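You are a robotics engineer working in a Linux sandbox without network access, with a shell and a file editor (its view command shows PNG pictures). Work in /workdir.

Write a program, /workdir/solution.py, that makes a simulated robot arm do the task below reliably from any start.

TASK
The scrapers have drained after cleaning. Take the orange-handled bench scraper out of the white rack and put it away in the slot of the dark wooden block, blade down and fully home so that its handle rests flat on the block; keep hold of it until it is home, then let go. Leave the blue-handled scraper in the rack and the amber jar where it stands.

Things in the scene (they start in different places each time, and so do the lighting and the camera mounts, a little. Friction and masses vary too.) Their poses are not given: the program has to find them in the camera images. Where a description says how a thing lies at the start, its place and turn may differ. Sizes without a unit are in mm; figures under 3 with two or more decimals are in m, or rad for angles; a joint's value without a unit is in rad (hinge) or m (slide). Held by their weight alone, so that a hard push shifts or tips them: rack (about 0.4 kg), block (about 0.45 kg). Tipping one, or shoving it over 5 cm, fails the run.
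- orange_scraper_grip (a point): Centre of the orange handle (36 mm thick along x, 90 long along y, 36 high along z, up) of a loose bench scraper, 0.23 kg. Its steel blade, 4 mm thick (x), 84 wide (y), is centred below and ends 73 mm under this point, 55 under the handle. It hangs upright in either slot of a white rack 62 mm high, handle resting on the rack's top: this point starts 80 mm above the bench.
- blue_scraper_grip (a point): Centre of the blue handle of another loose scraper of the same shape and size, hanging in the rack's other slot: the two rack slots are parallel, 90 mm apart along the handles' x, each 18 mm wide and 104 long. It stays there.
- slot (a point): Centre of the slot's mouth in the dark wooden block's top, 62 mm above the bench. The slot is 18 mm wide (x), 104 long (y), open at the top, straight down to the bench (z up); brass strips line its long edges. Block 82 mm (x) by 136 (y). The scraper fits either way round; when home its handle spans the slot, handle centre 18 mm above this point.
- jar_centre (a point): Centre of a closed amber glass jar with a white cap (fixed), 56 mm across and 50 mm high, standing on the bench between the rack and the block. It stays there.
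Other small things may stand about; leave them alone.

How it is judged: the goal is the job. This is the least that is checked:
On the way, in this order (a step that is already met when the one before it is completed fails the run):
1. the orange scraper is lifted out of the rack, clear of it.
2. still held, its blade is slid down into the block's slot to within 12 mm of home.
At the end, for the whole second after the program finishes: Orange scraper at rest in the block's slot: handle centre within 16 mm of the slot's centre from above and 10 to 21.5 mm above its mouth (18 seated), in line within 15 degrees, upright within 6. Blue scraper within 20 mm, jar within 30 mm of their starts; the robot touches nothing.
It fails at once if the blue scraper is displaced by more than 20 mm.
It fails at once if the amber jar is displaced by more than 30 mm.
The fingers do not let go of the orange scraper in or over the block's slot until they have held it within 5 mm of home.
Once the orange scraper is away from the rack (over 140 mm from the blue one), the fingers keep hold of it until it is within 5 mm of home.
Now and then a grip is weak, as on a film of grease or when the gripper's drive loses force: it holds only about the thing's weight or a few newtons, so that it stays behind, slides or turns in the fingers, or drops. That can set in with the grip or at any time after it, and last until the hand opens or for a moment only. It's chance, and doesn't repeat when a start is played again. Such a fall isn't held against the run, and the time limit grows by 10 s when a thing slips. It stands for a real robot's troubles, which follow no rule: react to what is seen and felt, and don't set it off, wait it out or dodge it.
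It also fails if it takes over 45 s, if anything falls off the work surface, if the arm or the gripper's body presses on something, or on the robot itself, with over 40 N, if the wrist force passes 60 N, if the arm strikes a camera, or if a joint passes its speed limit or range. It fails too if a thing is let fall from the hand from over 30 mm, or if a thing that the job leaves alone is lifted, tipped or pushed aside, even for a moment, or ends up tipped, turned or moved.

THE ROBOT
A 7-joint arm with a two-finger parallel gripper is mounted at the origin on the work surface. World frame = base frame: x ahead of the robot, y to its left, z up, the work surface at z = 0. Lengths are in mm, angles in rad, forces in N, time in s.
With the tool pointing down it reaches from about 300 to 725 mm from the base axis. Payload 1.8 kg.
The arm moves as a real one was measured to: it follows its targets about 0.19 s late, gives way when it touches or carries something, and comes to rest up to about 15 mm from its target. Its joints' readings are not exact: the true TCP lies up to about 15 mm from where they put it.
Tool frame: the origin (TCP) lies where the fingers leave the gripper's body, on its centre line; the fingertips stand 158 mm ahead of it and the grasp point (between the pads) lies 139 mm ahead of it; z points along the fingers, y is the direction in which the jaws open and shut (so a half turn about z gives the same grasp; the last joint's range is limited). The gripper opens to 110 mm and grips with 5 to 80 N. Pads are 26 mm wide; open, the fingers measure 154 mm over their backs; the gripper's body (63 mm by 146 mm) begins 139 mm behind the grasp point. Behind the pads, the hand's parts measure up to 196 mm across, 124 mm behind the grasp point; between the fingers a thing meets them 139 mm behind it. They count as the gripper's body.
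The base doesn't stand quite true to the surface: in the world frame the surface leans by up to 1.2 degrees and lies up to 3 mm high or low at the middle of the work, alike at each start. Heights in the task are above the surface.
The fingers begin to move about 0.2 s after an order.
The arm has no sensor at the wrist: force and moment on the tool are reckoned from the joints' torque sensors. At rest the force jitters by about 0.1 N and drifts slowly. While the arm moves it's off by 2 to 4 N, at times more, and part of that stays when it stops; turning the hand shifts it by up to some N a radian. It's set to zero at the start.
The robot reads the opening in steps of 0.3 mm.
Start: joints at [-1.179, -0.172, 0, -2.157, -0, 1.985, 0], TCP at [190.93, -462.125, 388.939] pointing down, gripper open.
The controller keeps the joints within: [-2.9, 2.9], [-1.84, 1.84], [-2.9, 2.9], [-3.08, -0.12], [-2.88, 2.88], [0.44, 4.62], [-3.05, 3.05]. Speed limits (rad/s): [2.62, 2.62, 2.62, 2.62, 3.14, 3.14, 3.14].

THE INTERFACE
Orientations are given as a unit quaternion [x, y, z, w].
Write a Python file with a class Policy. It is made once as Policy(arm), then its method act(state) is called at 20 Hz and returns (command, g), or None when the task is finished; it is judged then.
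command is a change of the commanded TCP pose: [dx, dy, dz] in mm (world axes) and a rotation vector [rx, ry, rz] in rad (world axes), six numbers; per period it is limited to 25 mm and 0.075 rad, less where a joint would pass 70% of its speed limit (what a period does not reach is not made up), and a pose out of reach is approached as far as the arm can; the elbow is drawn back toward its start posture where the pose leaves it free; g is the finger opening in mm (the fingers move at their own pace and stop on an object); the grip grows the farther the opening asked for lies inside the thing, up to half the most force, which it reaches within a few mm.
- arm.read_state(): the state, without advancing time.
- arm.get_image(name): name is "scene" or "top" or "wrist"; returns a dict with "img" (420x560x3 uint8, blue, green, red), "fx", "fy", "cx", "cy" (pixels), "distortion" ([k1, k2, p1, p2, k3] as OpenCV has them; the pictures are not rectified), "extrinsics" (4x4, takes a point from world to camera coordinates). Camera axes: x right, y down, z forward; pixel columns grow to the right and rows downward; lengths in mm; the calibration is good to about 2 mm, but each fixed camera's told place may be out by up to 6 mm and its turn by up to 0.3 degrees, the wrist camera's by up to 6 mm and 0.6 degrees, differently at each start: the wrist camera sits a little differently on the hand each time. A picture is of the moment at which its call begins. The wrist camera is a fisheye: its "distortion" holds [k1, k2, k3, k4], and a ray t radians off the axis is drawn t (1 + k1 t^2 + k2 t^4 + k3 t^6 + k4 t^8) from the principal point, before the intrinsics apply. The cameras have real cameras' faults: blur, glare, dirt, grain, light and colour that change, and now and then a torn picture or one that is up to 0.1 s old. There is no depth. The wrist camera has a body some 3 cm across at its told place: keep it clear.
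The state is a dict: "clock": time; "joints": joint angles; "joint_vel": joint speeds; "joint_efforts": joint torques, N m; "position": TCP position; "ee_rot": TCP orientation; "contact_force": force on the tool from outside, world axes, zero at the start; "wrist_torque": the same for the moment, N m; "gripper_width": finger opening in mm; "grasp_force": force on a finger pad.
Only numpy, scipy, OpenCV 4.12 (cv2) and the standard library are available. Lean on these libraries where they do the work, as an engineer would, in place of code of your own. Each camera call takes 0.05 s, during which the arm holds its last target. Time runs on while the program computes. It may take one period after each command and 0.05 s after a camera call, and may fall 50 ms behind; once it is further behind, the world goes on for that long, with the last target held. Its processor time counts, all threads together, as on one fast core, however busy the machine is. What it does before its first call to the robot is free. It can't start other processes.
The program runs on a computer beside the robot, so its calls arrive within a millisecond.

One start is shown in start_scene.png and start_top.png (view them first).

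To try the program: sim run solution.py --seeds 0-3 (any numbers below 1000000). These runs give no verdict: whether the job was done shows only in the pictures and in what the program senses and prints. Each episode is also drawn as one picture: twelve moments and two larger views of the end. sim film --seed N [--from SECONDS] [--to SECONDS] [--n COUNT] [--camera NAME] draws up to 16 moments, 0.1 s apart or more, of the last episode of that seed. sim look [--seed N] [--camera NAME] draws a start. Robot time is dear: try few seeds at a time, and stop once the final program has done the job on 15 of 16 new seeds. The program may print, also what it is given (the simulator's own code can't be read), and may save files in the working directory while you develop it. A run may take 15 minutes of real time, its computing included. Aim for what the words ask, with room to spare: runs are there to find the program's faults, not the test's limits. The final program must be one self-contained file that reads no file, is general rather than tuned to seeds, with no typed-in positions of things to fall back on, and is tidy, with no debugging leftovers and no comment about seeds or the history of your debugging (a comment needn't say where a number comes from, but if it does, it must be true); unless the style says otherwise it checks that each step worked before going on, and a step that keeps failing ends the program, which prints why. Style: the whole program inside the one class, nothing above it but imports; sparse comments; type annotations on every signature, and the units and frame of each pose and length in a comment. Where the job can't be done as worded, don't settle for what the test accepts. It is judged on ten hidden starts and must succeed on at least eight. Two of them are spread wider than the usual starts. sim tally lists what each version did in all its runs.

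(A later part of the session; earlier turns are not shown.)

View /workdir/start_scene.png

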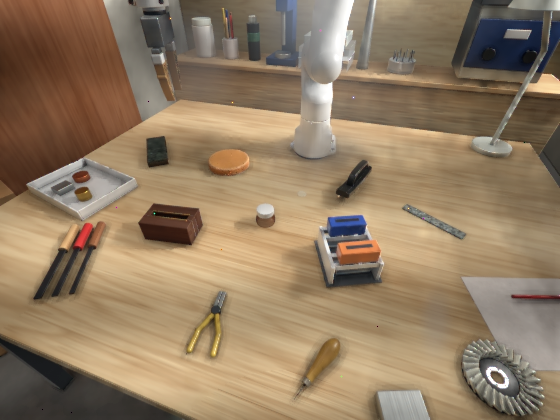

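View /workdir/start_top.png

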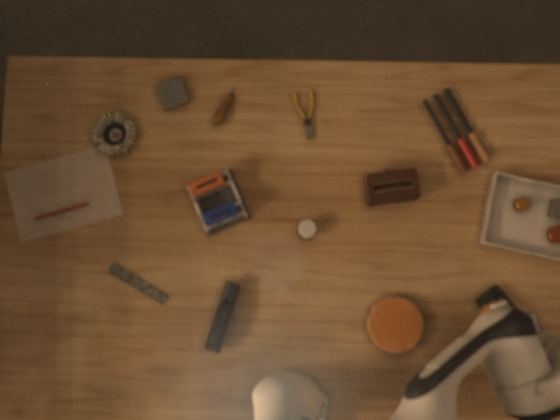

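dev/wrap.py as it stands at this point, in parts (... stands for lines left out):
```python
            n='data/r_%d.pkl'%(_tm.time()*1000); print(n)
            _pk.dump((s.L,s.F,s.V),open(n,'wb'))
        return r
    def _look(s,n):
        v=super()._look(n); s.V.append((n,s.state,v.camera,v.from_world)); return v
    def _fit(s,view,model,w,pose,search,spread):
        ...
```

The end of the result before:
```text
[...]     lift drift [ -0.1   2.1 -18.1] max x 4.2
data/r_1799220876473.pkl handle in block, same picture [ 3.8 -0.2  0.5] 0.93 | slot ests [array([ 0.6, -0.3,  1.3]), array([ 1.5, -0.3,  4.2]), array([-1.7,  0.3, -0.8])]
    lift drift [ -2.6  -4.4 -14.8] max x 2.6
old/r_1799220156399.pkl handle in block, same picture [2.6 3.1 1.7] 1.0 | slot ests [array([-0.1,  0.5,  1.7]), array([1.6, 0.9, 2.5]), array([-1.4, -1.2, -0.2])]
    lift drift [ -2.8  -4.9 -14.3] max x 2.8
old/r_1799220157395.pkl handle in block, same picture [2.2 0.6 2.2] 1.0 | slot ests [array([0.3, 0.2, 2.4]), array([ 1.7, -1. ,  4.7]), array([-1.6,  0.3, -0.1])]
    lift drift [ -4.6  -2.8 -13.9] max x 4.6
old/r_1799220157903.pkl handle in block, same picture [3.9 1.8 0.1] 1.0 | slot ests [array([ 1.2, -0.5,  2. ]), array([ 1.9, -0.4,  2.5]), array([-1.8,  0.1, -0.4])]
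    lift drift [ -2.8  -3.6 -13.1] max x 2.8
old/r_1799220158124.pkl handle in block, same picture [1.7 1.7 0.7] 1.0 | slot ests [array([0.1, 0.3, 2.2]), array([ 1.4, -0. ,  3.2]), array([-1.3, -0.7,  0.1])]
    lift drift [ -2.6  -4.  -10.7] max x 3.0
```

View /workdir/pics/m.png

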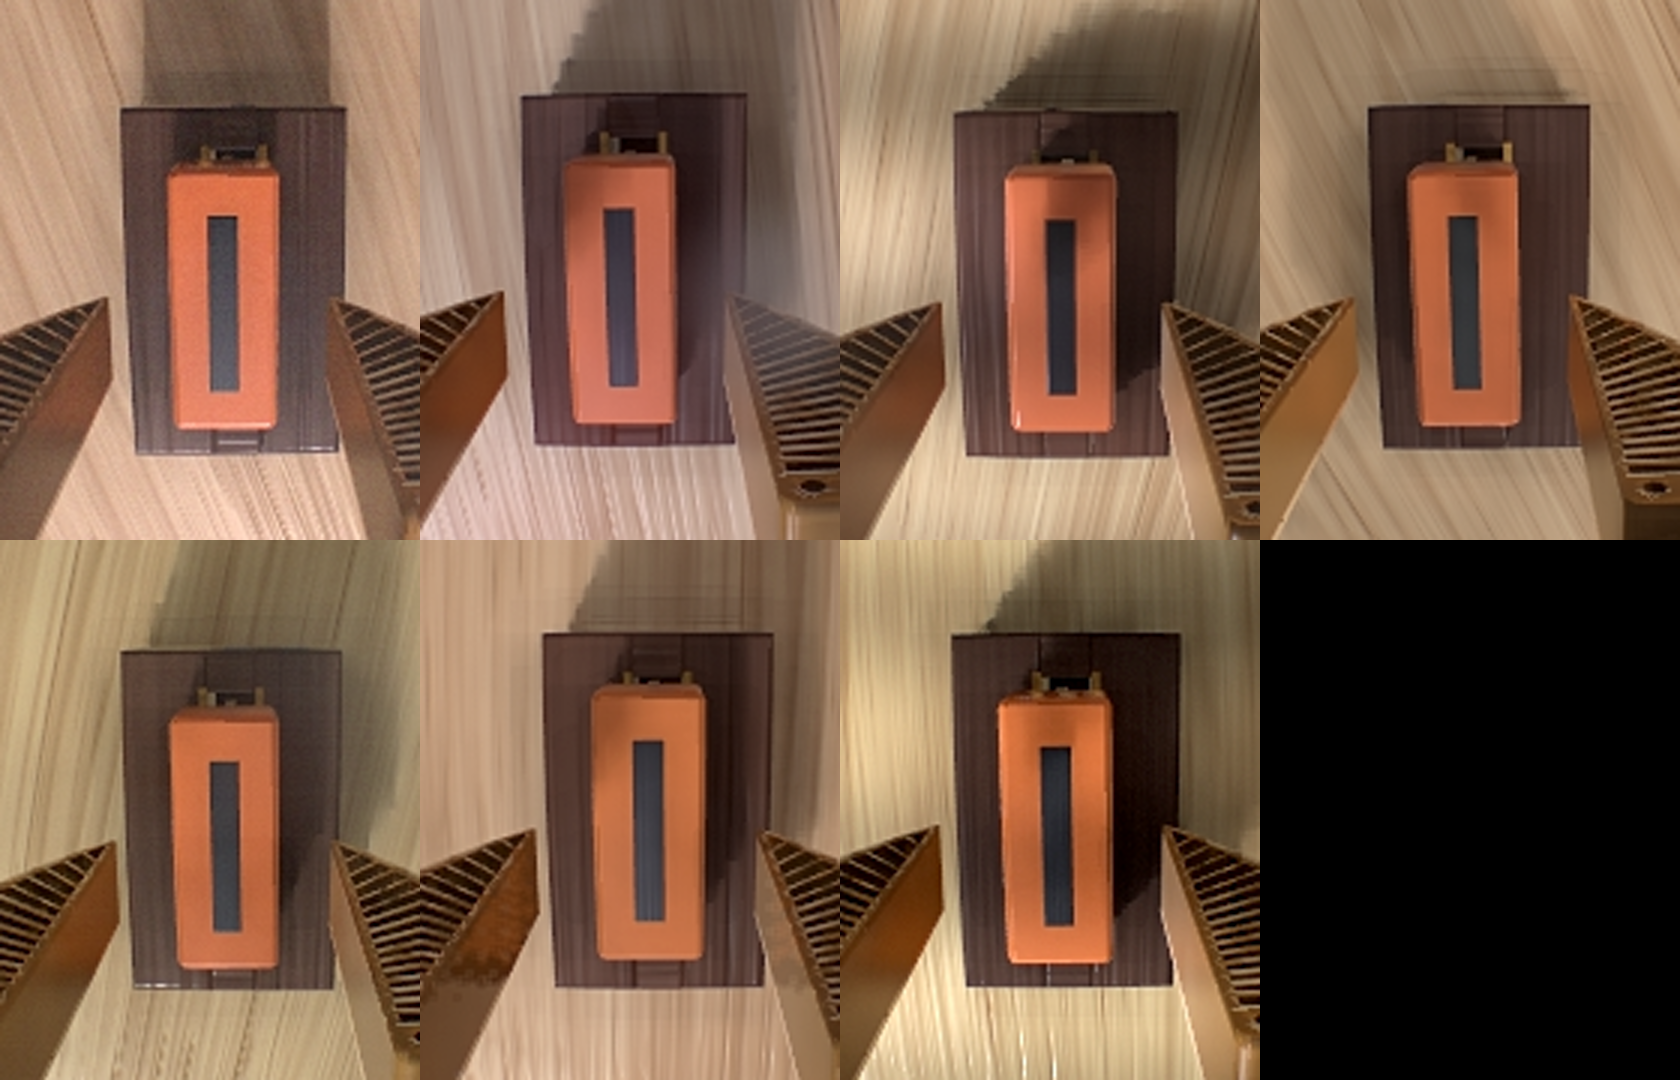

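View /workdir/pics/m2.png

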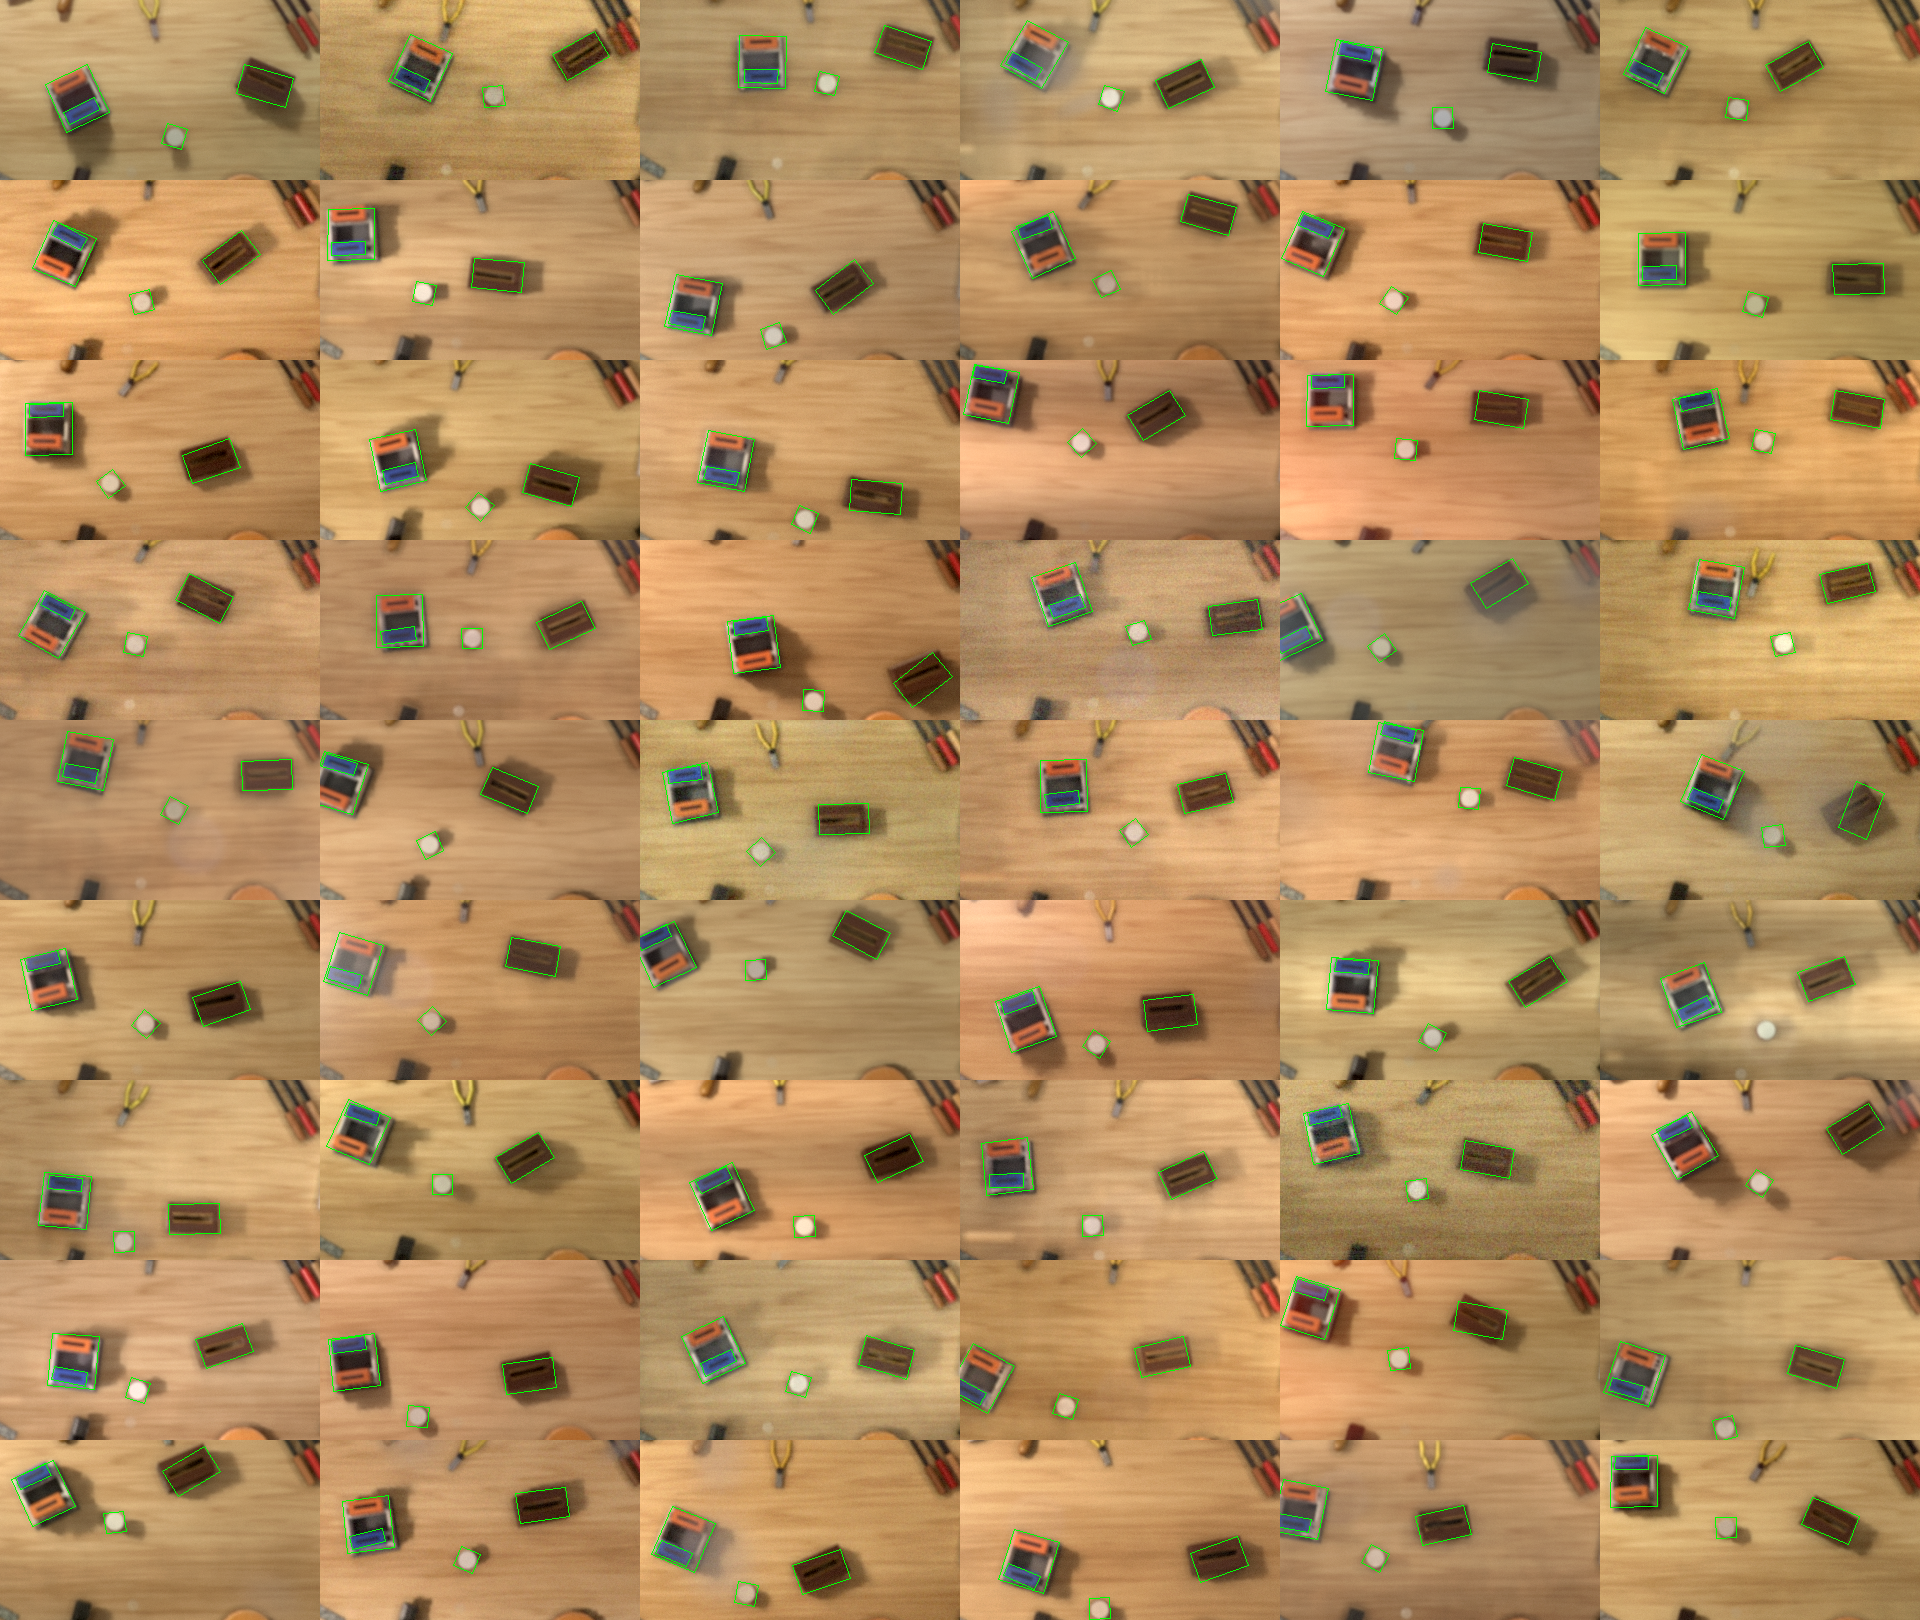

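```bash
cd /workdir; python3 - <<'E'
s=open('solution.py').read()
def rep(a,b):
    global s
    assert s.count(a)==1,(s.count(a),a)
    s=s.replace(a,b)
rep('''        except StopIteration:
            print("Done: the scraper is home in the block.")
''','''        except StopIteration as done:
            along, across, up = self._from_home(done.value)
            print(f"Done: the handle is seen {along:.1f} mm along, {across:.1f} mm across and {up:.1f} mm up from home.")
''')
rep('''    def _job(self) -> Script:
''','''    def _job(self) -> Script:
        """Returns the scraper's pose as last seen in the block."""
''')
rep('''            try:
                yield from self._pick(scraper)
                yield from self._insert()
                yield from self._leave()
                return
            except self.Lost as reason:
                print(f"Looking for the scraper again: {reason}.")
            scraper = yield from self._find_scraper()
''','''            try:
                yield from self._pick(scraper)
                yield from self._insert()
            except self.Lost as reason:
                print(f"Looking for the scraper again: {reason}.")
                scraper = yield from self._find_scraper()
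                continue
            scraper = yield from self._leave()
            if scraper[2, 2] > 0.99 and np.all(np.abs(self._from_home(scraper)) < (14.0, 12.0, 10.0)):
                return scraper
''')
a=s.index("    def _leave(");b=s.index("    # ---- Recovery")
s=s[:a]+'''    def _leave(self) -> Script:
        """Lets go and draws back; returns where the scraper then is."""
        yield from self._release()
        yield from self._go(self.reference @ self._pose((0.0, 0.0, -65.0)), 120.0)
        scraper = self._measure(self._fit_standing, self._home(0.0))
        return scraper if scraper is not None else (yield from self._find_scraper())

'''+s[b:]
rep('''                offset = (np.linalg.inv(self._home(0.0)) @ self._tool() @ self.held)[:3, 3]
                if np.all(np.abs(offset) < (13.0, 10.0, 4.5)):
''','''                along, across, up = self._from_home(self._tool() @ self.held)
                if abs(along) < 13.0 and abs(across) < 10.0 and -12.0 < up < 4.5:
''')
rep('''    def _wrist(self''','''    def _from_home(self, scraper: np.ndarray) -> np.ndarray:
        """A scraper's offset from its seat in the block, mm along the slot's axes."""
        return (np.linalg.inv(self._home(0.0)) @ scraper)[:3, 3]

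    def _wrist(self''')
a=s.index('        yield from self._move(self._raised(self.reference, self._home(self.CARRY)[2, 3] - (self.reference');b=s.index("    def _insert(")
s=s[:a]+'''        for _ in range(2):
            short = (self._home(self.CARRY) - self.reference @ self.held)[2, 3]
            if short > 4.0:
                yield from self._move(self._raised(self.reference, short), 140.0)
                yield from self._wait(0.1)
                self._track()

'''+s[b:]
rep("straight up to the carrying height.","straight up to the carrying height, and on again if it has slid down.")
rep('''            yield from self._rise()
            self._track()
''','''            yield from self._rise()
''')
rep("CARRY = 115.0","CARRY = 120.0")
rep('''            aside = np.linalg.norm(((self._tool() - self.reference) @ self.held @ (*2 * self.BLADE_CENTRE + (0, 0, self.HANDLE[2]), 1.0))[:2])
''','''            aside = np.linalg.norm(((self._tool() - self.reference) @ self.held @ blade_tip)[:2])
''')
rep('''        mouth = 2 * self.BLADE[2]
''','''        mouth = 2 * self.BLADE[2]  # mm above the seat at which the blade enters
        blade_tip = (0.0, 0.0, self.BLADE_CENTRE[2] - self.BLADE[2], 1.0)
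''')
rep("        patience = 1.5\n","        patience = 1.5  # s for which it may creep just above the mouth to get in line\n")
rep("190.5 * tool","self.WRIST_Z * tool");rep("88.0 * inward","self.WRIST_OFFSET * inward");rep("(0.0, 0.0, 333.0)","self.SHOULDER")
rep('''    REACH = 700.0  # mm from shoulder to wrist; any farther and the elbow locks straight
''','')
rep('''    TOP_HEIGHT =''','''    # The arm's build, mm.
    SHOULDER = np.array([0.0, 0.0, 333.0])  # world frame
    WRIST_Z = 190.5  # from the TCP back along the last joint's axis
    WRIST_OFFSET = 88.0  # from that axis to the wrist's centre
    REACH = 700.0  # shoulder to wrist, a little short of a straight elbow

    TOP_HEIGHT =''')
rep('''allowed = end - start - joint + self.state["joints"][6]''','''allowed = end - start - joint + self.state["joints"][4] + self.state["joints"][6]''')
rep("max(abs(joint) - 2.6, 0.0)","max(abs(joint) - 2.5, 0.0)")
rep('''        if match > 0.5:
            self.camera_fix = view.from_world @ seen @ np.linalg.inv(view.from_world @ view.tool)''','''        if match > 0.7:
            self.camera_fix = view.from_world @ seen @ np.linalg.inv(view.from_world @ view.tool) @ self.camera_fix''')
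rep('''        yield from self._move(self._raised(self.reference, 25.0), 80.0)
''','''        inward = -self.reference[:2, 3] / np.linalg.norm(self.reference[:2, 3])
        yield from self._move(self._pose((*2.0 * inward, 25.0)) @ self.reference, 70.0)
''')
rep('''while the scraper can still go straight back.
''','''while the scraper can still go straight back.
        # Friction in the joints swings the hand outward as it starts, so the lift aims a little inward.
''')
open('solution.py','w').write(s)
w=open('dev/wrap.py').read()
w=w.replace("            n='data","""            try: s._moved()
            except Exception as e: print(e)
            n='data""").replace("    def _look(s,n):",'''    def _moved(s):
        v=s._look('top');a=s.overview.colour.astype('f');b=np.median([s._look('top').colour for _ in range(3)],axis=0).astype('f');o=[]
        for q,h in s._obstacles()[2:]:
            c=s._project(v,q,np.array([0,0,h[2]])).round().astype(int);f=lambda im:cv2.resize(cv2.GaussianBlur(im[...,0]-im[...,2],(0,0),1)[c[1]-26:c[1]+26,c[0]-26:c[0]+26],None,fx=5,fy=5,interpolation=cv2.INTER_CUBIC)
            _,m,_,l=cv2.minMaxLoc(cv2.matchTemplate(f(b),f(a)[40:-40,40:-40],cv2.TM_CCOEFF_NORMED));o+=[(np.array(l)-40)/5*2.65,round(m,2)]
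        z=[(s._pose(st['position'],Rotation.from_quat(st['ee_rot']).as_rotvec())@h@[0,0,-73,1]) for st,_,_,h in s.L if h is not None]
        z=[p[2]-s.slot[2,3]+62 for p in z if 20<np.linalg.norm(p[:2]-s.racked[:2,3])<170 and p[2]>60]
        print('blue/jar moved',*o,'min blade z near rack %.0f'%min(z))
    def _look(s,n):''')
open('dev/wrap.py','w').write(w)
E
mv data/r_* old/; dev/go.sh 20-27 0 | grep -v "printed\|drawn"; python3 dev/fin.py data/r_* | grep drift
```

```bash
cd /workdir; cat solution.py; awk 'length>125' solution.py | wc -l
```

```text
seed 20: ran (20.73 s, 0.38 s of it while the program computed)
  peaks (forces smoothed over 0.04 s; joint_speed as a share of its limit): {'wrist_N': 5.93, 'joint_speed': 0.43}
    16.9 LOWER entry [-0.2 -0.  56.8] max [1.2 1.6] end [ 1.1  1.6 -1.1] F [-1.7  2.   7.4] grip 40 held [ -1.6   0.2 148.4]
       home True [3.1 1.2 0.9]
    Done: the handle is seen 3.9 mm along, 1.5 mm across and -0.4 mm up from home.
    weak: [] ... [] 0
    min match 0.90 final [ 3.9  1.5 -0.4] qmax [1.2 0.4 0.8 2.5 0.2 2.4 2.2]
    blue/jar moved [0.  0.5] 1.0 [0.  1.6] 0.99 min blade z near rack 119
    data/r_1799221151628.pkl
seed 21: ran (21.4 s, 0.4 s of it while the program computed)
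  peaks (forces smoothed over 0.04 s; joint_speed as a share of its limit): {'wrist_N': 4.61, 'joint_speed': 0.46}
    17.5 LOWER entry [-0.2 -0.1 56.1] max [0.7 0.9] end [-0.7  0.9 -3.5] F [-1.3  1.1  6.3] grip 40 held [ -1.   -0.2 144.7]
       home True [ 1.5  1.5 -1.5]
    Done: the handle is seen 3.5 mm along, 1.2 mm across and 1.7 mm up from home.
    weak: [] ... [] 0
    min match 0.96 final [3.5 1.2 1.7] qmax [1.2 0.4 0.5 2.3 0.1 2.4 2.5]
    blue/jar moved [0. 0.] 1.0 [0. 0.] 1.0 min blade z near rack 117
    data/r_1799221151868.pkl
seed 22: ran (22.47 s, 0.53 s of it while the program computed)
  peaks (forces smoothed over 0.04 s; joint_speed as a share of its limit): {'wrist_N': 5.93, 'joint_speed': 0.43}
    18.6 LOWER entry [-0.1 -0.2 56.8] max [0.7 1.2] end [-0.7  1.2 -4.3] F [-2.8  1.2  7.5] grip 40 held [ -2.    0.4 145.5]
       home True [4.  1.8 1.1]
    Done: the handle is seen 4.9 mm along, 2.5 mm across and -0.3 mm up from home.
    weak: [] ... [] 0
    min match 0.96 final [ 4.9  2.5 -0.3] qmax [1.2 0.2 0.5 2.3 0.1 2.4 2. ]
    blue/jar moved [ 0.5 -0.5] 1.0 [0.5 3.2] 0.98 min blade z near rack 120
    data/r_1799221157092.pkl
seed 23: ran (20.71 s, 0.51 s of it while the program computed)
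  peaks (forces smoothed over 0.04 s; joint_speed as a share of its limit): {'wrist_N': 6.78, 'joint_speed': 0.41}
    16.8 LOWER entry [ 0.1 -0.1 57. ] max [0.3 1.4] end [ 0.   1.4 -1.3] F [-1.6  0.   5.9] grip 40 held [  0.4   0.2 145.8]
       home True [-3.4  1.6 -7.1]
    Done: the handle is seen 3.6 mm along, 0.9 mm across and 1.3 mm up from home.
    weak: [] ... [] 0
    min match 0.77 final [3.6 0.9 1.3] qmax [1.2 0.3 0.5 2.3 0.1 2.4 2.5]
    blue/jar moved [0. 0.] 1.0 [0. 0.] 1.0 min blade z near rack 120
    data/r_1799221150354.pkl
seed 24: ran (20.73 s, 0.48 s of it while the program computed)
  peaks (forces smoothed over 0.04 s; joint_speed as a share of its limit): {'wrist_N': 7.32, 'joint_speed': 0.56}
    16.8 LOWER entry [ 0.1 -0.1 57.7] max [0.2 1.1] end [-0.2  1.1 -4. ] F [-3.1  1.9  7.3] grip 40 held [ -1.7  -0.1 145.6]
       home True [ 2.4  3.1 -1.4]
    Done: the handle is seen 3.6 mm along, 4.0 mm across and 0.1 mm up from home.
    weak: [] ... [] 0
    min match 0.87 final [3.6 4.  0.1] qmax [1.2 0.4 0.6 2.6 0.2 2.5 2. ]
    blue/jar moved [0. 0.] 1.0 [0. 0.] 1.0 min blade z near rack 118
    data/r_1799221204787.pkl
seed 25: ran (20.82 s, 0.23 s of it while the program computed)
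  peaks (forces smoothed over 0.04 s; joint_speed as a share of its limit): {'wrist_N': 8.39, 'joint_speed': 0.4}
    16.9 LOWER entry [-0.4  0.  57.9] max [1.  2.1] end [-1.  2. -5.] F [-3.1  2.7  7.4] grip 40 held [ -0.4  -0.2 146.8]
       home True [2.8 1.2 1.6]
    Done: the handle is seen 3.7 mm along, 1.9 mm across and -0.7 mm up from home.
    weak: [] ... [] 0
    min match 0.87 final [ 3.7  1.9 -0.7] qmax [1.2 0.3 0.5 2.4 0.1 2.4 1.9]
    blue/jar moved [0. 0.] 1.0 [0. 0.] 1.0 min blade z near rack 74
    data/r_1799221217821.pkl
seed 26: ran (21.01 s, 0.41 s of it while the program computed)
  peaks (forces smoothed over 0.04 s; joint_speed as a share of its limit): {'wrist_N': 6.03, 'joint_speed': 0.38}
    17.1 LOWER entry [-0.2 -0.2 57.5] max [0.2 1.4] end [ 0.1  1.4 -4.1] F [-1.9  1.9  5.3] grip 40 held [ -1.2   0.1 147.5]
       home True [ 3.   1.5 -0.1]
    Done: the handle is seen 4.8 mm along, 1.6 mm across and 2.7 mm up from home.
    weak: [] ... [] 0
    min match 0.96 final [4.8 1.6 2.7] qmax [1.2 0.2 0.6 2.4 0.1 2.4 1.9]
    blue/jar moved [0.5 0. ] 1.0 [0. 0.] 1.0 min blade z near rack 121
    data/r_1799221211944.pkl
seed 27: ran (20.93 s, 0.58 s of it while the program computed)
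  peaks (forces smoothed over 0.04 s; joint_speed as a share of its limit): {'wrist_N': 5.18, 'joint_speed': 0.37}
    17.0 LOWER entry [-1.6  1.2 56.3] max [1.7 1.4] end [ 0.8  1.1 -4.2] F [-3.8  0.5  5.6] grip 40 held [ -1.1  -0.  147.6]
       home True [ 3.7 -0.5 -0.6]
    Done: the handle is seen 5.7 mm along, -1.2 mm across and 0.9 mm up from home.
    weak: [] ... [] 0
    min match 0.88 final [ 5.7 -1.2  0.9] qmax [1.2 0.5 0.3 2.2 0.1 2.3 2.1]
    blue/jar moved [0. 0.] 1.0 [0. 0.] 1.0 min blade z near rack 120
    data/r_1799221224323.pkl
8 run
    lift drift [ -3.9  -2.8 -16.6] max x 3.9
    lift drift [  1.5   3.9 -25. ] max x 1.5
    lift drift [ -3.7  -2.9 -15.8] max x 3.7
    lift drift [  0.1   3.9 -25.9] max x 3.1
    lift drift [  0.4   4.  -23.6] max x 0.5
    lift drift [  0.9  -3.  -14.4] max x 3.4
    lift drift [  2.6   3.  -19.7] max x 2.7
    lift drift [ -2.4  -3.4 -14.4] max x 2.4
```

```text
import itertools
from collections import deque
from typing import Any, Callable, Generator, NamedTuple, Optional

import cv2
import numpy as np
from scipy.ndimage import gaussian_filter1d, maximum_filter1d
from scipy.spatial import ConvexHull
from scipy.spatial.transform import Rotation


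class Policy:
    """Moves the orange scraper from the rack into the slot of the wooden block.

    Lengths are in mm, angles in rad, forces in N, times in s. A pose is a 4x4 matrix in the
    world frame unless said otherwise. The scraper's frame sits at the handle's centre and the
    slot's at the centre of its mouth; both have x along the length, y across it and z up.
    """

    Script = Generator[np.ndarray, None, Any]

    class Failure(Exception):
        """A step kept failing."""

    class Lost(Exception):
        """The scraper is not in the fingers and has to be looked for."""

    class View(NamedTuple):
        colour: np.ndarray  # blue, green, red as multiples of the bench's colour
        camera: dict
        from_world: np.ndarray  # world frame to camera frame
        tool: np.ndarray

    class Grasp(NamedTuple):
        hand: np.ndarray  # tool pose in the scraper's frame
        width: float  # mm between the pads when gripping
        opening: float  # mm between the pads to approach and let go

    PERIOD = 0.05
    LAG_PERIODS = 4

    # Half sizes and offsets, mm, in each thing's own frame.
    HANDLE = np.array([45.0, 18.0, 18.0])
    INLAY = np.array([30.0, 4.8])
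    BLADE = np.array([42.0, 2.0, 27.5])
    BLADE_CENTRE = np.array([0.0, 0.0, -45.5])
    BLOCK = np.array([68.0, 41.0, 31.0])
    BRASS = np.array([54.0, 1.7])
    BRASS_OFFSET = 10.6
    RACK = np.array([64.0, 72.0, 31.0])
    RACK_PITCH = 90.0
    JAR = np.array([28.0, 28.0, 25.0])

    # mm in the tool frame.
    TIP_Z = 158.0
    PAD_HALF = 13.0
    FULL_OPEN = 110.0

    # The arm's build, mm.
    SHOULDER = np.array([0.0, 0.0, 333.0])  # world frame
    WRIST_Z = 190.5  # from the TCP back along the last joint's axis
    WRIST_OFFSET = 88.0  # from that axis to the wrist's centre
    REACH = 700.0  # shoulder to wrist, a little short of a straight elbow

    TOP_HEIGHT = 62.0  # rack and block, mm above the bench
    CARRY = 120.0  # mm above home, where the blade clears the blue handle
    STAND_OFF = 85.0  # mm short of a grasp, where the handle is first measured
    CELL = 4.0  # mm per cell of a plan view

    # Weights of blue, green and red that show each thing's edges best.
    ORANGE = np.array([0.0, -1.0, 1.0])
    BRIGHT = np.array([0.0, 0.6, 0.4])
    PALE = np.array([0.7, 0.3, 0.0])

    def __init__(self, arm: Any) -> None:
        self.arm = arm
        self.state: dict = {}
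        self.opening = self.FULL_OPEN
        self.reference = np.eye(4)  # where the tool is meant to be
        self.history: deque = deque(maxlen=self.LAG_PERIODS)
        self.last_error = np.zeros(6)
        self.camera_fix = np.eye(4)  # told wrist camera frame to calibrated one
        self.overview: Optional[Policy.View] = None
        self.racked = np.eye(4)  # where the scraper stood at the start
        self.slot = np.eye(4)
        self.side_grasp = self.Grasp(self._pose((0.0, 0.0, self.TIP_Z - 12.0), (np.pi, 0.0, 0.0)), 36.0, 64.0)
        self.grasp = self.side_grasp
        self.held: Optional[np.ndarray] = None  # scraper's pose in the tool frame
        self.script = self._job()

    def act(self, state: dict) -> Optional[tuple[np.ndarray, float]]:
        self.state = state
        try:
            return next(self.script), self.opening
        except StopIteration as done:
            along, across, up = self._from_home(done.value)
            print(f"Done: the handle is seen {along:.1f} mm along, {across:.1f} mm across and {up:.1f} mm up from home.")
        except self.Failure as failure:
            print(f"Giving up: {failure}.")
        return None

    # ---- The job ----

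    def _job(self) -> Script:
        """Returns the scraper's pose as last seen in the block."""
        self.reference = self._tool()
        self.history.extend([self.reference] * self.LAG_PERIODS)
        self._find_rack()
        yield from self._find_block()
        scraper = self.racked
        for _ in range(4):
            try:
                yield from self._pick(scraper)
                yield from self._insert()
            except self.Lost as reason:
                print(f"Looking for the scraper again: {reason}.")
                scraper = yield from self._find_scraper()
                continue
            scraper = yield from self._leave()
            if scraper[2, 2] > 0.99 and np.all(np.abs(self._from_home(scraper)) < (14.0, 12.0, 10.0)):
                return scraper
        raise self.Failure("the scraper keeps getting away")

    def _find_rack(self) -> None:
        views = [self._look("top") for _ in range(3)]
        self.overview = views[0]._replace(colour=np.median([view.colour for view in views], axis=0))
        score, top = self._scan(self.overview, self.TOP_HEIGHT + 2 * self.HANDLE[2], self._score_racked)[0]
        if score < 0.15:
            raise self.Failure("the top camera does not show the scrapers")
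        self.racked = self._raised(top, -self.HANDLE[2])

    def _find_block(self) -> Script:
        """Visits what looks like the block from above until the wrist camera confirms the slot."""
        def pixel(pose: np.ndarray) -> np.ndarray:
            return self._project(self.overview, pose, np.zeros(3))

        candidates = [pose for _, pose in self._scan(self.overview, self.TOP_HEIGHT, self._score_block)
                      if all(np.linalg.norm(pixel(pose) - pixel(other)) > 60.0 for other in (self.racked, self._tool()))]
        views = [self._look("wrist")]
        for candidate in map(self._facing, candidates[:3]):
            yield from self._go(candidate @ self._pose((-40.0, 0.0, 110.0)) @ self.side_grasp.hand, 450.0)
            views.append(self._look("wrist"))
            self._calibrate(views)
            for yaw in (0.0, 0.45, -0.45, 0.9, -0.9, 1.35, -1.35):
                guess, match = self._fit(self._look("wrist"), self._block_edges, self.BRIGHT, candidate @ self._yaw(yaw),
                                         (48, 48, 0, 0, 0, 0.22), (40, 40, 15, 0, 0, 0.3))
                if match > 0.65 and (slot := self._measure(self._fit_block, guess)) is not None:
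                    self.slot = slot
                    return
        raise self.Failure("the block cannot be found")

    def _pick(self, scraper: np.ndarray) -> Script:
        """Grips the scraper, standing or lying, and lifts it to the carrying height."""
        if scraper[2, 2] > 0.7:
            scraper, self.grasp, fit = self._facing(scraper), self.side_grasp, self._fit_standing
        else:
            self.grasp, fit = self._end_grasp(scraper), self._fit_lying
        self.opening = self.FULL_OPEN
        for distance, speed in ((self.STAND_OFF, 400.0), (45.0, 100.0)):
            yield from self._go(scraper @ self.grasp.hand @ self._pose((0.0, 0.0, -distance)), speed)
            scraper = self._measure(fit, scraper)
            if scraper is None:
                raise self.Lost("it is not where it was expected")
            self.opening = self.grasp.opening
        if (yield from self._go(scraper @ self.grasp.hand, 60.0, 2.5)) > 8.0:
            raise self.Lost("the fingers did not get round the handle")
        yield from self._grip(scraper)

        # A poor grip shows in the first part of the lift, while the scraper can still go straight back.
        # Friction in the joints swings the hand outward as it starts, so the lift aims a little inward.
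        gripped = self.held
        inward = -self.reference[:2, 3] / np.linalg.norm(self.reference[:2, 3])
        yield from self._move(self._pose((*2.0 * inward, 25.0)) @ self.reference, 70.0)
        yield from self._wait(0.2)
        if not self._track() or np.linalg.norm((self.held - gripped)[:3, 3]) > 6.0 or self.state["grasp_force"] < 20.0:
            yield from self._lower(scraper)
            yield from self._release()
            raise self.Lost("the grip was weak")
        yield from self._rise()

    def _grip(self, scraper: np.ndarray) -> Script:
        for _ in range(3):
            self.opening = self.grasp.width + 5.0
            yield from self._wait(0.15)
            self.opening = self.grasp.width - 30.0
            yield from self._wait(0.5)
            if abs(self.state["gripper_width"] - self.grasp.width) < 6.0 and self.state["grasp_force"] > 20.0:
                # Closing the pads has centred and squared the handle between them.
                nominal, found = np.linalg.inv(self.grasp.hand), np.linalg.inv(self._tool()) @ scraper
                self.held = self._pose((0.0, 0.0, 0.0), self._turn(nominal, found) * (0.0, 1.0, 0.0)) @ nominal
                self.held[:3, 3] = found[:3, 3] * (1.0, 0.0, 1.0)
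                self._track()
                return
            yield from self._release()
        raise self.Lost("the fingers got no hold")

    def _rise(self) -> Script:
        """Lifts the held scraper straight up to the carrying height, and on again if it has slid down."""
        for _ in range(2):
            short = (self._home(self.CARRY) - self.reference @ self.held)[2, 3]
            if short > 4.0:
                yield from self._move(self._raised(self.reference, short), 140.0)
                yield from self._wait(0.1)
                self._track()

    def _insert(self) -> Script:
        """Carries the scraper over the slot and slides it home."""
        self.slot = min((self.slot, self.slot @ self._yaw(np.pi)),
                        key=lambda slot: self._effort(self._raised(slot, self.HANDLE[2]) @ np.linalg.inv(self.held)))
        if (yield from self._go(self._home(self.CARRY) @ np.linalg.inv(self.held), 280.0)) > 40.0:
            raise self.Failure("the slot is out of reach with this grasp")
        self._track()
        self._update_slot()
        for _ in range(3):
            yield from self._move(self._home(self.CARRY - 15.0) @ np.linalg.inv(self.held), 70.0)
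            yield from self._lower(self._home(0.0))
            if self._is_home():
                return
            print("The scraper stopped short of home; lifting it to try again.")
            yield from self._rise()
        raise self.Failure("the blade does not go down the slot")

    def _lower(self, seat: np.ndarray) -> Script:
        """Lowers the held scraper toward the pose `seat` until it meets something.

        One steady descent keeps the joints sliding; from rest they stick and then jump sideways.
        """
        mouth = 2 * self.BLADE[2]  # mm above the seat at which the blade enters
        blade_tip = (0.0, 0.0, self.BLADE_CENTRE[2] - self.BLADE[2], 1.0)
        unloaded = self.state["contact_force"].copy()
        patience = 1.5  # s for which it may creep just above the mouth to get in line
        while (self.reference @ self.held - seat)[2, 3] > -30.0:
            force = self.state["contact_force"] - unloaded
            if force[2] > 6.5 or np.linalg.norm(force) > 12.0:
                break
            height = (self._tool() @ self.held - seat)[2, 3]
            aside = np.linalg.norm(((self._tool() - self.reference) @ self.held @ blade_tip)[:2])
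            speed = 45.0 if height > 14.0 else 20.0
            if height > mouth + 5.0:
                unloaded += 0.1 * force
                if height < mouth + 18.0 and aside > 3.0 and patience > 0.0:
                    speed, patience = 5.0, patience - self.PERIOD
            yield self._step(self._raised(self.reference, -speed * self.PERIOD), True, (0.0, 0.0, 1.0))
        yield from self._wait(0.1)

    def _is_home(self) -> bool:
        """Whether the wrist camera shows the held handle down on the block and over the slot."""
        for _ in range(2):
            if self._track(in_slot=True):
                self._update_slot()
                along, across, up = self._from_home(self._tool() @ self.held)
                if abs(along) < 13.0 and abs(across) < 10.0 and -12.0 < up < 4.5:
                    return True
        return False

    def _release(self) -> Script:
        """Stops pressing down and opens the fingers."""
        if (press := -self._error(self.reference)[2] - 3.0) > 0.0:
            yield from self._move(self._raised(self.reference, press), 200.0)
        self.held = None
        self.opening = self.grasp.opening
        yield from self._wait(0.45)

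    def _leave(self) -> Script:
        """Lets go and draws back; returns where the scraper then is."""
        yield from self._release()
        yield from self._go(self.reference @ self._pose((0.0, 0.0, -65.0)), 120.0)
        scraper = self._measure(self._fit_standing, self._home(0.0))
        return scraper if scraper is not None else (yield from self._find_scraper())

    # ---- Recovery ----

    def _find_scraper(self) -> Script:
        """Looks down from above the last place; the scraper may stand in a slot or lie on its side."""
        self.held = None
        place = self._apply(self._tool(), np.array([0.0, 0.0, self.TIP_Z]))
        seats = [seat for seat in (self.racked, self._home(0.0)) if np.linalg.norm(seat[:2, 3] - place[:2]) < 100.0]
        level = self._pose((*place[:2], self._home(self.CARRY)[2, 3] + 30.0), (0.0, 0.0, self._heading(self.reference)))
        yield from self._move(self._raised(self.reference, max(level[2, 3] - 30.0 - place[2], 0.0)), 200.0)
        self.opening = self.FULL_OPEN
        # It comes to rest on an edge of the handle and the tip of the blade.
        lying = self._pose((0.0, 0.0, -14.0), (np.pi / 2 - 0.29, 0.0, 0.0))
        for back in (30.0, 130.0):
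            yield from self._go(level @ self._pose((-back, 0.0, 0.0)) @ self.side_grasp.hand, 250.0)
            for seat in seats:
                if (scraper := self._measure(self._fit_standing, seat)) is not None:
                    return scraper
            view = self._look("wrist")
            found = [item for surface in (-self.TOP_HEIGHT, 0.0)
                     for item in self._scan(view, self.slot[2, 3] + surface + 2 * self.HANDLE[1], self._score_lying, place, 260.0)]
            fits = [self._fit_lying(view, top @ self._yaw(yaw) @ lying)
                    for _, top in sorted(found, key=lambda item: -item[0])[:4] for yaw in (0.0, np.pi)]
            guess, match = max(fits, key=lambda fit: fit[1], default=(None, 0.0))
            if match > 0.6 and (scraper := self._measure(self._fit_lying, guess)) is not None:
                return scraper
        raise self.Failure("the scraper is neither standing in a slot nor lying flat in sight")

    def _end_grasp(self, scraper: np.ndarray) -> Grasp:
        """Slanted grasp on the ends of a lying handle (its y up) that also reaches the slot, blade down."""
        obstacles = self._obstacles()
        outline = np.array([(x, side * y, self.TIP_Z - back) for side in (-1, 1) for back in range(0, 200, 10)
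< truncated lines 302-504 >
...              found.append((value, centre @ yaw @ self._pose((axis[column], axis[row], 0.0))))
                cv2.circle(scores, (column, row), round(60.0 / self.CELL), 0.0, -1)
        best: list = []
        for value, pose in sorted(found, key=lambda item: -item[0]):
            if all(np.linalg.norm((pose - other)[:3, 3]) > 60.0 for _, other in best):
                best.append((value, pose))
        return best

    def _mean(self, layer: np.ndarray, half: Any, offset: Any = (0.0, 0.0)) -> np.ndarray:
        """For each cell of a plan view, the mean over a rectangle `offset` mm from it."""
        size = [int(length / self.CELL) * 2 + 1 for length in half[:2]]
        return np.roll(cv2.blur(layer, size), [-round(length / self.CELL) for length in offset], (1, 0))

    def _contrast(self, layer: np.ndarray, half: np.ndarray) -> np.ndarray:
        """Mean over a rectangle less the mean over a band round it."""
        share = np.prod(half[:2] / (half[:2] + 12.0))
        return (self._mean(layer, half) - self._mean(layer, half + 12.0)) / (1.0 - share)

    def _score_blue(self, light: np.ndarray, redness: np.ndarray, blueness: np.ndarray) -> np.ndarray:
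        return self._contrast(np.clip(blueness, 0.0, 1.0), self.HANDLE)

    def _score_cap(self, light: np.ndarray, redness: np.ndarray, blueness: np.ndarray) -> np.ndarray:
        """The jar's white cap."""
        return self._contrast(np.clip(blueness + 0.5 * np.minimum(light, 0.0), 0.0, 0.4), self.JAR - 10.0)

    def _score_racked(self, light: np.ndarray, redness: np.ndarray, blueness: np.ndarray) -> np.ndarray:
        """An orange handle with a blue one beside it."""
        orange = self._contrast(np.clip(redness, -0.1, 0.45), self.HANDLE)
        blue = self._score_blue(light, redness, blueness)
        pitch = round(self.RACK_PITCH / self.CELL)
        return orange + np.minimum(2.0 * orange, np.maximum(np.roll(blue, pitch, 0), np.roll(blue, -pitch, 0)))

    def _score_lying(self, light: np.ndarray, redness: np.ndarray, blueness: np.ndarray) -> np.ndarray:
        """An orange handle with the grey blade to one side."""
        orange = self._contrast(np.clip(redness, -0.1, 0.45), self.HANDLE)
        blade = [self._mean(blueness, self.BLADE[[0, 2]] - 8.0, (0.0, side * self.BLADE_CENTRE[2])) for side in (-1, 1)]
        return orange + np.minimum(orange, np.maximum(*blade))

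    def _score_block(self, light: np.ndarray, redness: np.ndarray, blueness: np.ndarray) -> np.ndarray:
        """A reddish rectangle that is darker than its surroundings on all four sides."""
        length, width = self.BLOCK[:2]
        inside, outside = [], []
        for side in (-1.0, 1.0):
            for end in (-0.5, 0.5):
                inside.append(self._mean(light, (length / 2 - 6.0, 8.0), (end * length, side * (width - 12.0))))
            outside.append(self._mean(light, (length - 8.0, 4.0), (0.0, side * (width + 15.0))))
            outside.append(self._mean(light, (4.0, width - 8.0), (side * (length + 15.0), 0.0)))
        step = (np.min(outside, axis=0) + np.mean(outside, axis=0)) / 2 - np.max(inside, axis=0)
        return np.minimum(step, 1.0) * np.clip(1.0 + 5.0 * self._mean(redness, self.BLOCK - 8.0), 0.2, 1.5)

    # ---- Edge models: rows of point, direction along the edge, direction toward the brighter side ----

    @staticmethod
    def _edge(start: Any, end: Any, toward: Any) -> np.ndarray:
        along = end - start
        length = np.linalg.norm(along)
        points = start + np.linspace(0.12, 0.88, min(round(1.5 * length), 14))[:, None] * along
        return np.hstack([points, np.tile([*along / length, *toward], (len(points), 1))])

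    @staticmethod
    def _corners(half: np.ndarray) -> np.ndarray:
        return half * list(itertools.product((-1.0, 1.0), repeat=3))

    def _outline(self, half: np.ndarray, centre: np.ndarray, eye: np.ndarray, sign: float, grazing: float) -> list[np.ndarray]:
        """Silhouette of a box seen from `eye`; `sign` is 1 if it is brighter than its background.

        Faces seen at a cosine under `grazing` shine and are left out.
        """
        edges = []
        for axis, first, second in ((0, 1, 2), (1, 2, 0), (2, 0, 1)):
            for sides in itertools.product((-1.0, 1.0), repeat=2):
                outward = np.zeros(3)
                outward[[first, second]] = sides
                middle, reach = centre + outward * half, np.eye(3)[axis] * half
                facing = (outward * (eye - middle) / np.linalg.norm(eye - middle))[[first, second]]
                if facing.min() <= 0.0 and facing.max() > grazing:
                    edges.append(self._edge(middle - reach, middle + reach, -sign * outward))
        return edges

    def _patch(self, half: np.ndarray, centre: Any, sign: float) -> list[np.ndarray]:
        """Border of a level rectangle."""
        edges = []
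        for outward in np.array([(1.0, 0.0, 0.0), (-1.0, 0.0, 0.0), (0.0, 1.0, 0.0), (0.0, -1.0, 0.0)]):
            middle, reach = centre + outward * (*half, 0.0), np.abs(outward[[1, 0, 2]]) * (*half, 0.0)
            edges.append(self._edge(middle - reach, middle + reach, -sign * outward))
        return edges

    def _eye(self, view: View, pose: np.ndarray) -> np.ndarray:
        return np.linalg.inv(view.from_world @ pose)[:3, 3]

    def _handle_edges(self, view: View, scraper: np.ndarray) -> np.ndarray:
        eye = self._eye(view, scraper)
        edges = self._outline(self.HANDLE - (1.0, 0.6, 0.8), np.zeros(3), eye, 1.0, 0.3)  # its corners are rounded
        if eye[2] > 0.4 * np.linalg.norm(eye):
            edges += self._patch(self.INLAY, (0.0, 0.0, self.HANDLE[2]), -1.0)
        return self._visible(view, scraper, edges, [])

    def _scraper_edges(self, view: View, scraper: np.ndarray) -> np.ndarray:
        blade = self._outline(self.BLADE, self.BLADE_CENTRE, self._eye(view, scraper), -1.0, 0.0)
        handle = self._apply(np.linalg.inv(view.tool) @ scraper, self._corners(self.HANDLE))
        return np.vstack([self._handle_edges(view, scraper), self._visible(view, scraper, blade, [handle])])

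    def _block_edges(self, view: View, slot: np.ndarray) -> np.ndarray:
        edges = self._outline(self.BLOCK, self.BLOCK * (0.0, 0.0, -1.0), self._eye(view, slot), -1.0, 0.0)
        for side in (-1.0, 1.0):
            edges += self._patch(self.BRASS, (0.0, side * self.BRASS_OFFSET, 0.0), 1.0)
        parts = [] if self.held is None else [self._corners(self.HANDLE), self._corners(self.BLADE) + self.BLADE_CENTRE]
        return self._visible(view, slot, edges, [self._apply(self.held, part) for part in parts])

    def _visible(self, view: View, pose: np.ndarray, edges: list, solids: list) -> np.ndarray:
        """The edge points not hidden by the hand or by `solids`, given by their corners in the tool frame."""
        points = np.vstack([np.empty((0, 9)), *edges])
        half = self.state["gripper_width"] / 2
        fingers = [np.array([(x, side * y, z) for x in (-self.PAD_HALF, self.PAD_HALF)
                             for y, z in ((half, self.TIP_Z), (half, 40.0), (half + 40.0, 40.0))]) for side in (-1, 1)]
        body = np.array([(x, y, 0.0) for x in (-300.0, 22.0) for y in (-73.0, 73.0)])
        eye = self._eye(view, view.tool)

        def slopes(places: np.ndarray) -> np.ndarray:
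            return (places - eye)[:, :2] / (places - eye)[:, 2:]

        rays = slopes(self._apply(np.linalg.inv(view.tool) @ pose, points[:, :3]))
        seen = np.ones(len(points), bool)
        for solid in [*fingers, body, *solids]:
            sides = ConvexHull(slopes(solid)).equations
            seen &= (rays @ sides[:, :2].T + sides[:, 2]).max(axis=1) > 0.012
        return points[seen]

    # ---- Model fitting ----

    def _linearise(self, view: View, pose: np.ndarray, edges: np.ndarray) -> tuple[np.ndarray, np.ndarray, np.ndarray]:
        """Pixels, their edge normals, and their derivatives by a shift and turn in the pose's own frame."""
        points = edges[:, :3]
        pixels = self._project(view, pose, points)
        by_shift = np.stack([self._project(view, pose, points + axis) - pixels for axis in np.eye(3)], axis=2)
        along, toward = (np.einsum("nij,nj->ni", by_shift, edges[:, i:i + 3]) for i in (3, 6))
        normals = along[:, ::-1] * (1.0, -1.0) / (np.linalg.norm(along, axis=1, keepdims=True) + 1e-9)
        normals *= np.sign(np.sum(normals * toward, axis=1, keepdims=True))
        return pixels, normals, np.concatenate([by_shift, np.cross(points[:, None], by_shift)], axis=2)

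    def _fit(self, view: View, model: Callable, weights: np.ndarray, pose: np.ndarray,
             search: tuple, spread: tuple) -> tuple[np.ndarray, float]:
        """Fits an edge model near `pose`; returns the pose and the share of edge points that match.

        `search` is the range of the grid search and `spread` the expected error, both for
        x, y, z (mm) and turns about x, y, z (rad) in the pose's own frame.
        """
        image = cv2.transform(view.colour, weights[None])
        edges = model(view, pose)
        if len(edges) < 20:
            return pose, 0.0
        pixels, normals, jacobian = self._linearise(view, pose, edges)
        steps = 3.0 / (np.abs(np.einsum("ni,nij->nj", normals, jacobian)).max(axis=0) + 1e-6)
        axes = [np.arange(-round(reach / step), round(reach / step) + 1) * step for reach, step in zip(search, steps)]
        grid = np.stack(np.meshgrid(*axes, indexing="ij"), axis=-1).reshape(len(axes[0]), -1, 6).astype(np.float32)
        smooth = cv2.GaussianBlur(image, (0, 0), 1.5)
        slopes = cv2.merge([cv2.Sobel(smooth, -1, 1, 0), cv2.Sobel(smooth, -1, 0, 1)])
        scores = np.zeros(grid.shape[:2])
        for pixel, normal, rate in zip(pixels[::2], normals[::2], jacobian[::2].astype(np.float32)):
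            scores += np.clip(self._sample(slopes, grid @ rate.T + pixel) @ normal, -0.1, 0.4)
        total = grid.reshape(-1, 6)[scores.argmax()].astype(float)

        image = cv2.GaussianBlur(image, (0, 0), 0.7)
        offsets = np.arange(-5.0, 5.1, 0.25)
        fitted = pose @ self._pose(total[:3], total[3:])
        edges = model(view, fitted)
        if len(edges) < 20:
            return pose, 0.0
        for scale in (3.0, 2.0, 1.5, 1.0, 1.0, 0.8):
            pixels, normals, jacobian = self._linearise(view, fitted, edges)
            profile = gaussian_filter1d(self._sample(image, pixels[:, None] + normals[:, None] * offsets[:, None]), 2.0)
            rise = profile[:, 8:] - profile[:, :-8]
            peaks = np.where(rise >= maximum_filter1d(rise, 9), rise, -1.0)
            peak = np.argmax(peaks / (1.0 + (offsets[4:-4] / (2.0 * scale)) ** 2), axis=1)
            residual, strength = offsets[4:-4][peak], rise[np.arange(len(peak)), peak]
            weight = np.clip(strength / 0.15, 0.0, 1.0) / (1.0 + (residual / scale) ** 2)
            rows = np.einsum("ni,nij->nj", normals, jacobian)
            prior = 1.0 / (np.square(spread) + 1e-8)
            total += np.linalg.solve((rows.T * weight) @ rows + np.diag(prior), rows.T @ (weight * residual) - prior * total)
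            fitted = pose @ self._pose(total[:3], total[3:])
        return fitted, float(np.mean((np.abs(residual) < 1.3) & (strength > 0.04)))

    def _fit_block(self, view: View, slot: np.ndarray) -> tuple[np.ndarray, float]:
        return self._fit(view, self._block_edges, self.BRIGHT, slot, (12, 12, 0, 0, 0, 0.06), (15, 15, 5, 0, 0, 0.1))

    def _fit_standing(self, view: View, scraper: np.ndarray) -> tuple[np.ndarray, float]:
        return self._fit(view, self._handle_edges, self.ORANGE, scraper, (36, 36, 10, 0, 0, 0.14), (30, 30, 15, 0, 0, 0.2))

    def _fit_lying(self, view: View, scraper: np.ndarray) -> tuple[np.ndarray, float]:
        return self._fit(view, self._scraper_edges, self.ORANGE, scraper, (18, 8, 21, 0.1, 0.12, 0), (20, 4, 20, 0.05, 0.2, 0.02))

    def _measure(self, fit: Callable, guess: np.ndarray) -> Optional[np.ndarray]:
        """Pose on which two wrist pictures agree, if any."""
        found: list = []
        for _ in range(5):
            pose, match = fit(self._look("wrist"), guess)
            if match > 0.6:
                if any(np.linalg.norm((pose - other)[:3, 3]) < 3.0 for other in found):
                    return pose
                found.append(pose)
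                guess = pose
        return None

    def _update_slot(self) -> None:
        """Measures the slot past the held scraper, if enough of the block shows."""
        if (slot := self._measure(self._fit_block, self.slot)) is not None:
            self.slot = slot

    def _track(self, in_slot: bool = False) -> bool:
        """Updates the held scraper's pose, which can slide and turn between the pads; returns whether it was seen."""
        jaw = (np.abs(self.held[1, :3]) > 0.7).astype(float)  # the jaws' axis in the scraper's frame
        model = self._handle_edges if in_slot or self.grasp is self.side_grasp else self._scraper_edges
        search, spread = 12.0 - 9.0 * jaw, 10.0 - 7.0 * jaw
        for slide, turn in itertools.product((0.0, 0.0, 20.0, -20.0, -40.0), (0.0, 0.4, -0.4)):
            if turn == 0.0:
                view = self._look("wrist")
            guess = view.tool @ self._pose((0.0, 0.0, slide)) @ self.held @ self._pose((0.0, 0.0, 0.0), turn * jaw)
            pose, match = self._fit(view, model, self.ORANGE, guess, (*search, *0.2 * jaw), (*spread, *0.003 + 0.2 * jaw))
            # A small turn cannot be told from a slide, so only a clear one is believed.
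            if np.linalg.norm(self._turn(view.tool @ self.held, pose)) < 0.09:
                pose, match = self._fit(view, model, self.ORANGE, guess, (*search, 0, 0, 0), (*spread, *0.003 - 0.003 * jaw))
            if match > 0.7:
                self.held = np.linalg.inv(view.tool) @ pose
                return True
        return False

    def _calibrate(self, views: list[View]) -> None:
        """Corrects the wrist camera's told place so that the open fingers appear where they are."""
        half, pad = self.state["gripper_width"] / 2, self.PAD_HALF
        edges = []
        for side in (-1.0, 1.0):
            front, rear = np.array([pad, side * half, self.TIP_Z]), np.array([-pad, side * half, self.TIP_Z])
            edges += [self._edge(front, rear, (0.0, -side, 0.0)),
                      self._edge(rear, rear - (0.0, 0.0, 50.0), (-1.0, 0.0, 0.0)),
                      self._edge(front + (0.0, side * 1.0, 0.0), front + (0.0, side * 17.0, -45.0), (1.0, 0.0, 0.0))]
        view = views[-1]._replace(colour=np.mean([view.colour for view in views], axis=0))
        seen, match = self._fit(view, lambda *_: np.vstack(edges), self.PALE, view.tool,
                                (9, 9, 6, 0, 0, 0), (4, 4, 4, 0, 0, 0.005))
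        if match > 0.7:
            self.camera_fix = view.from_world @ seen @ np.linalg.inv(view.from_world @ view.tool) @ self.camera_fix
3
```

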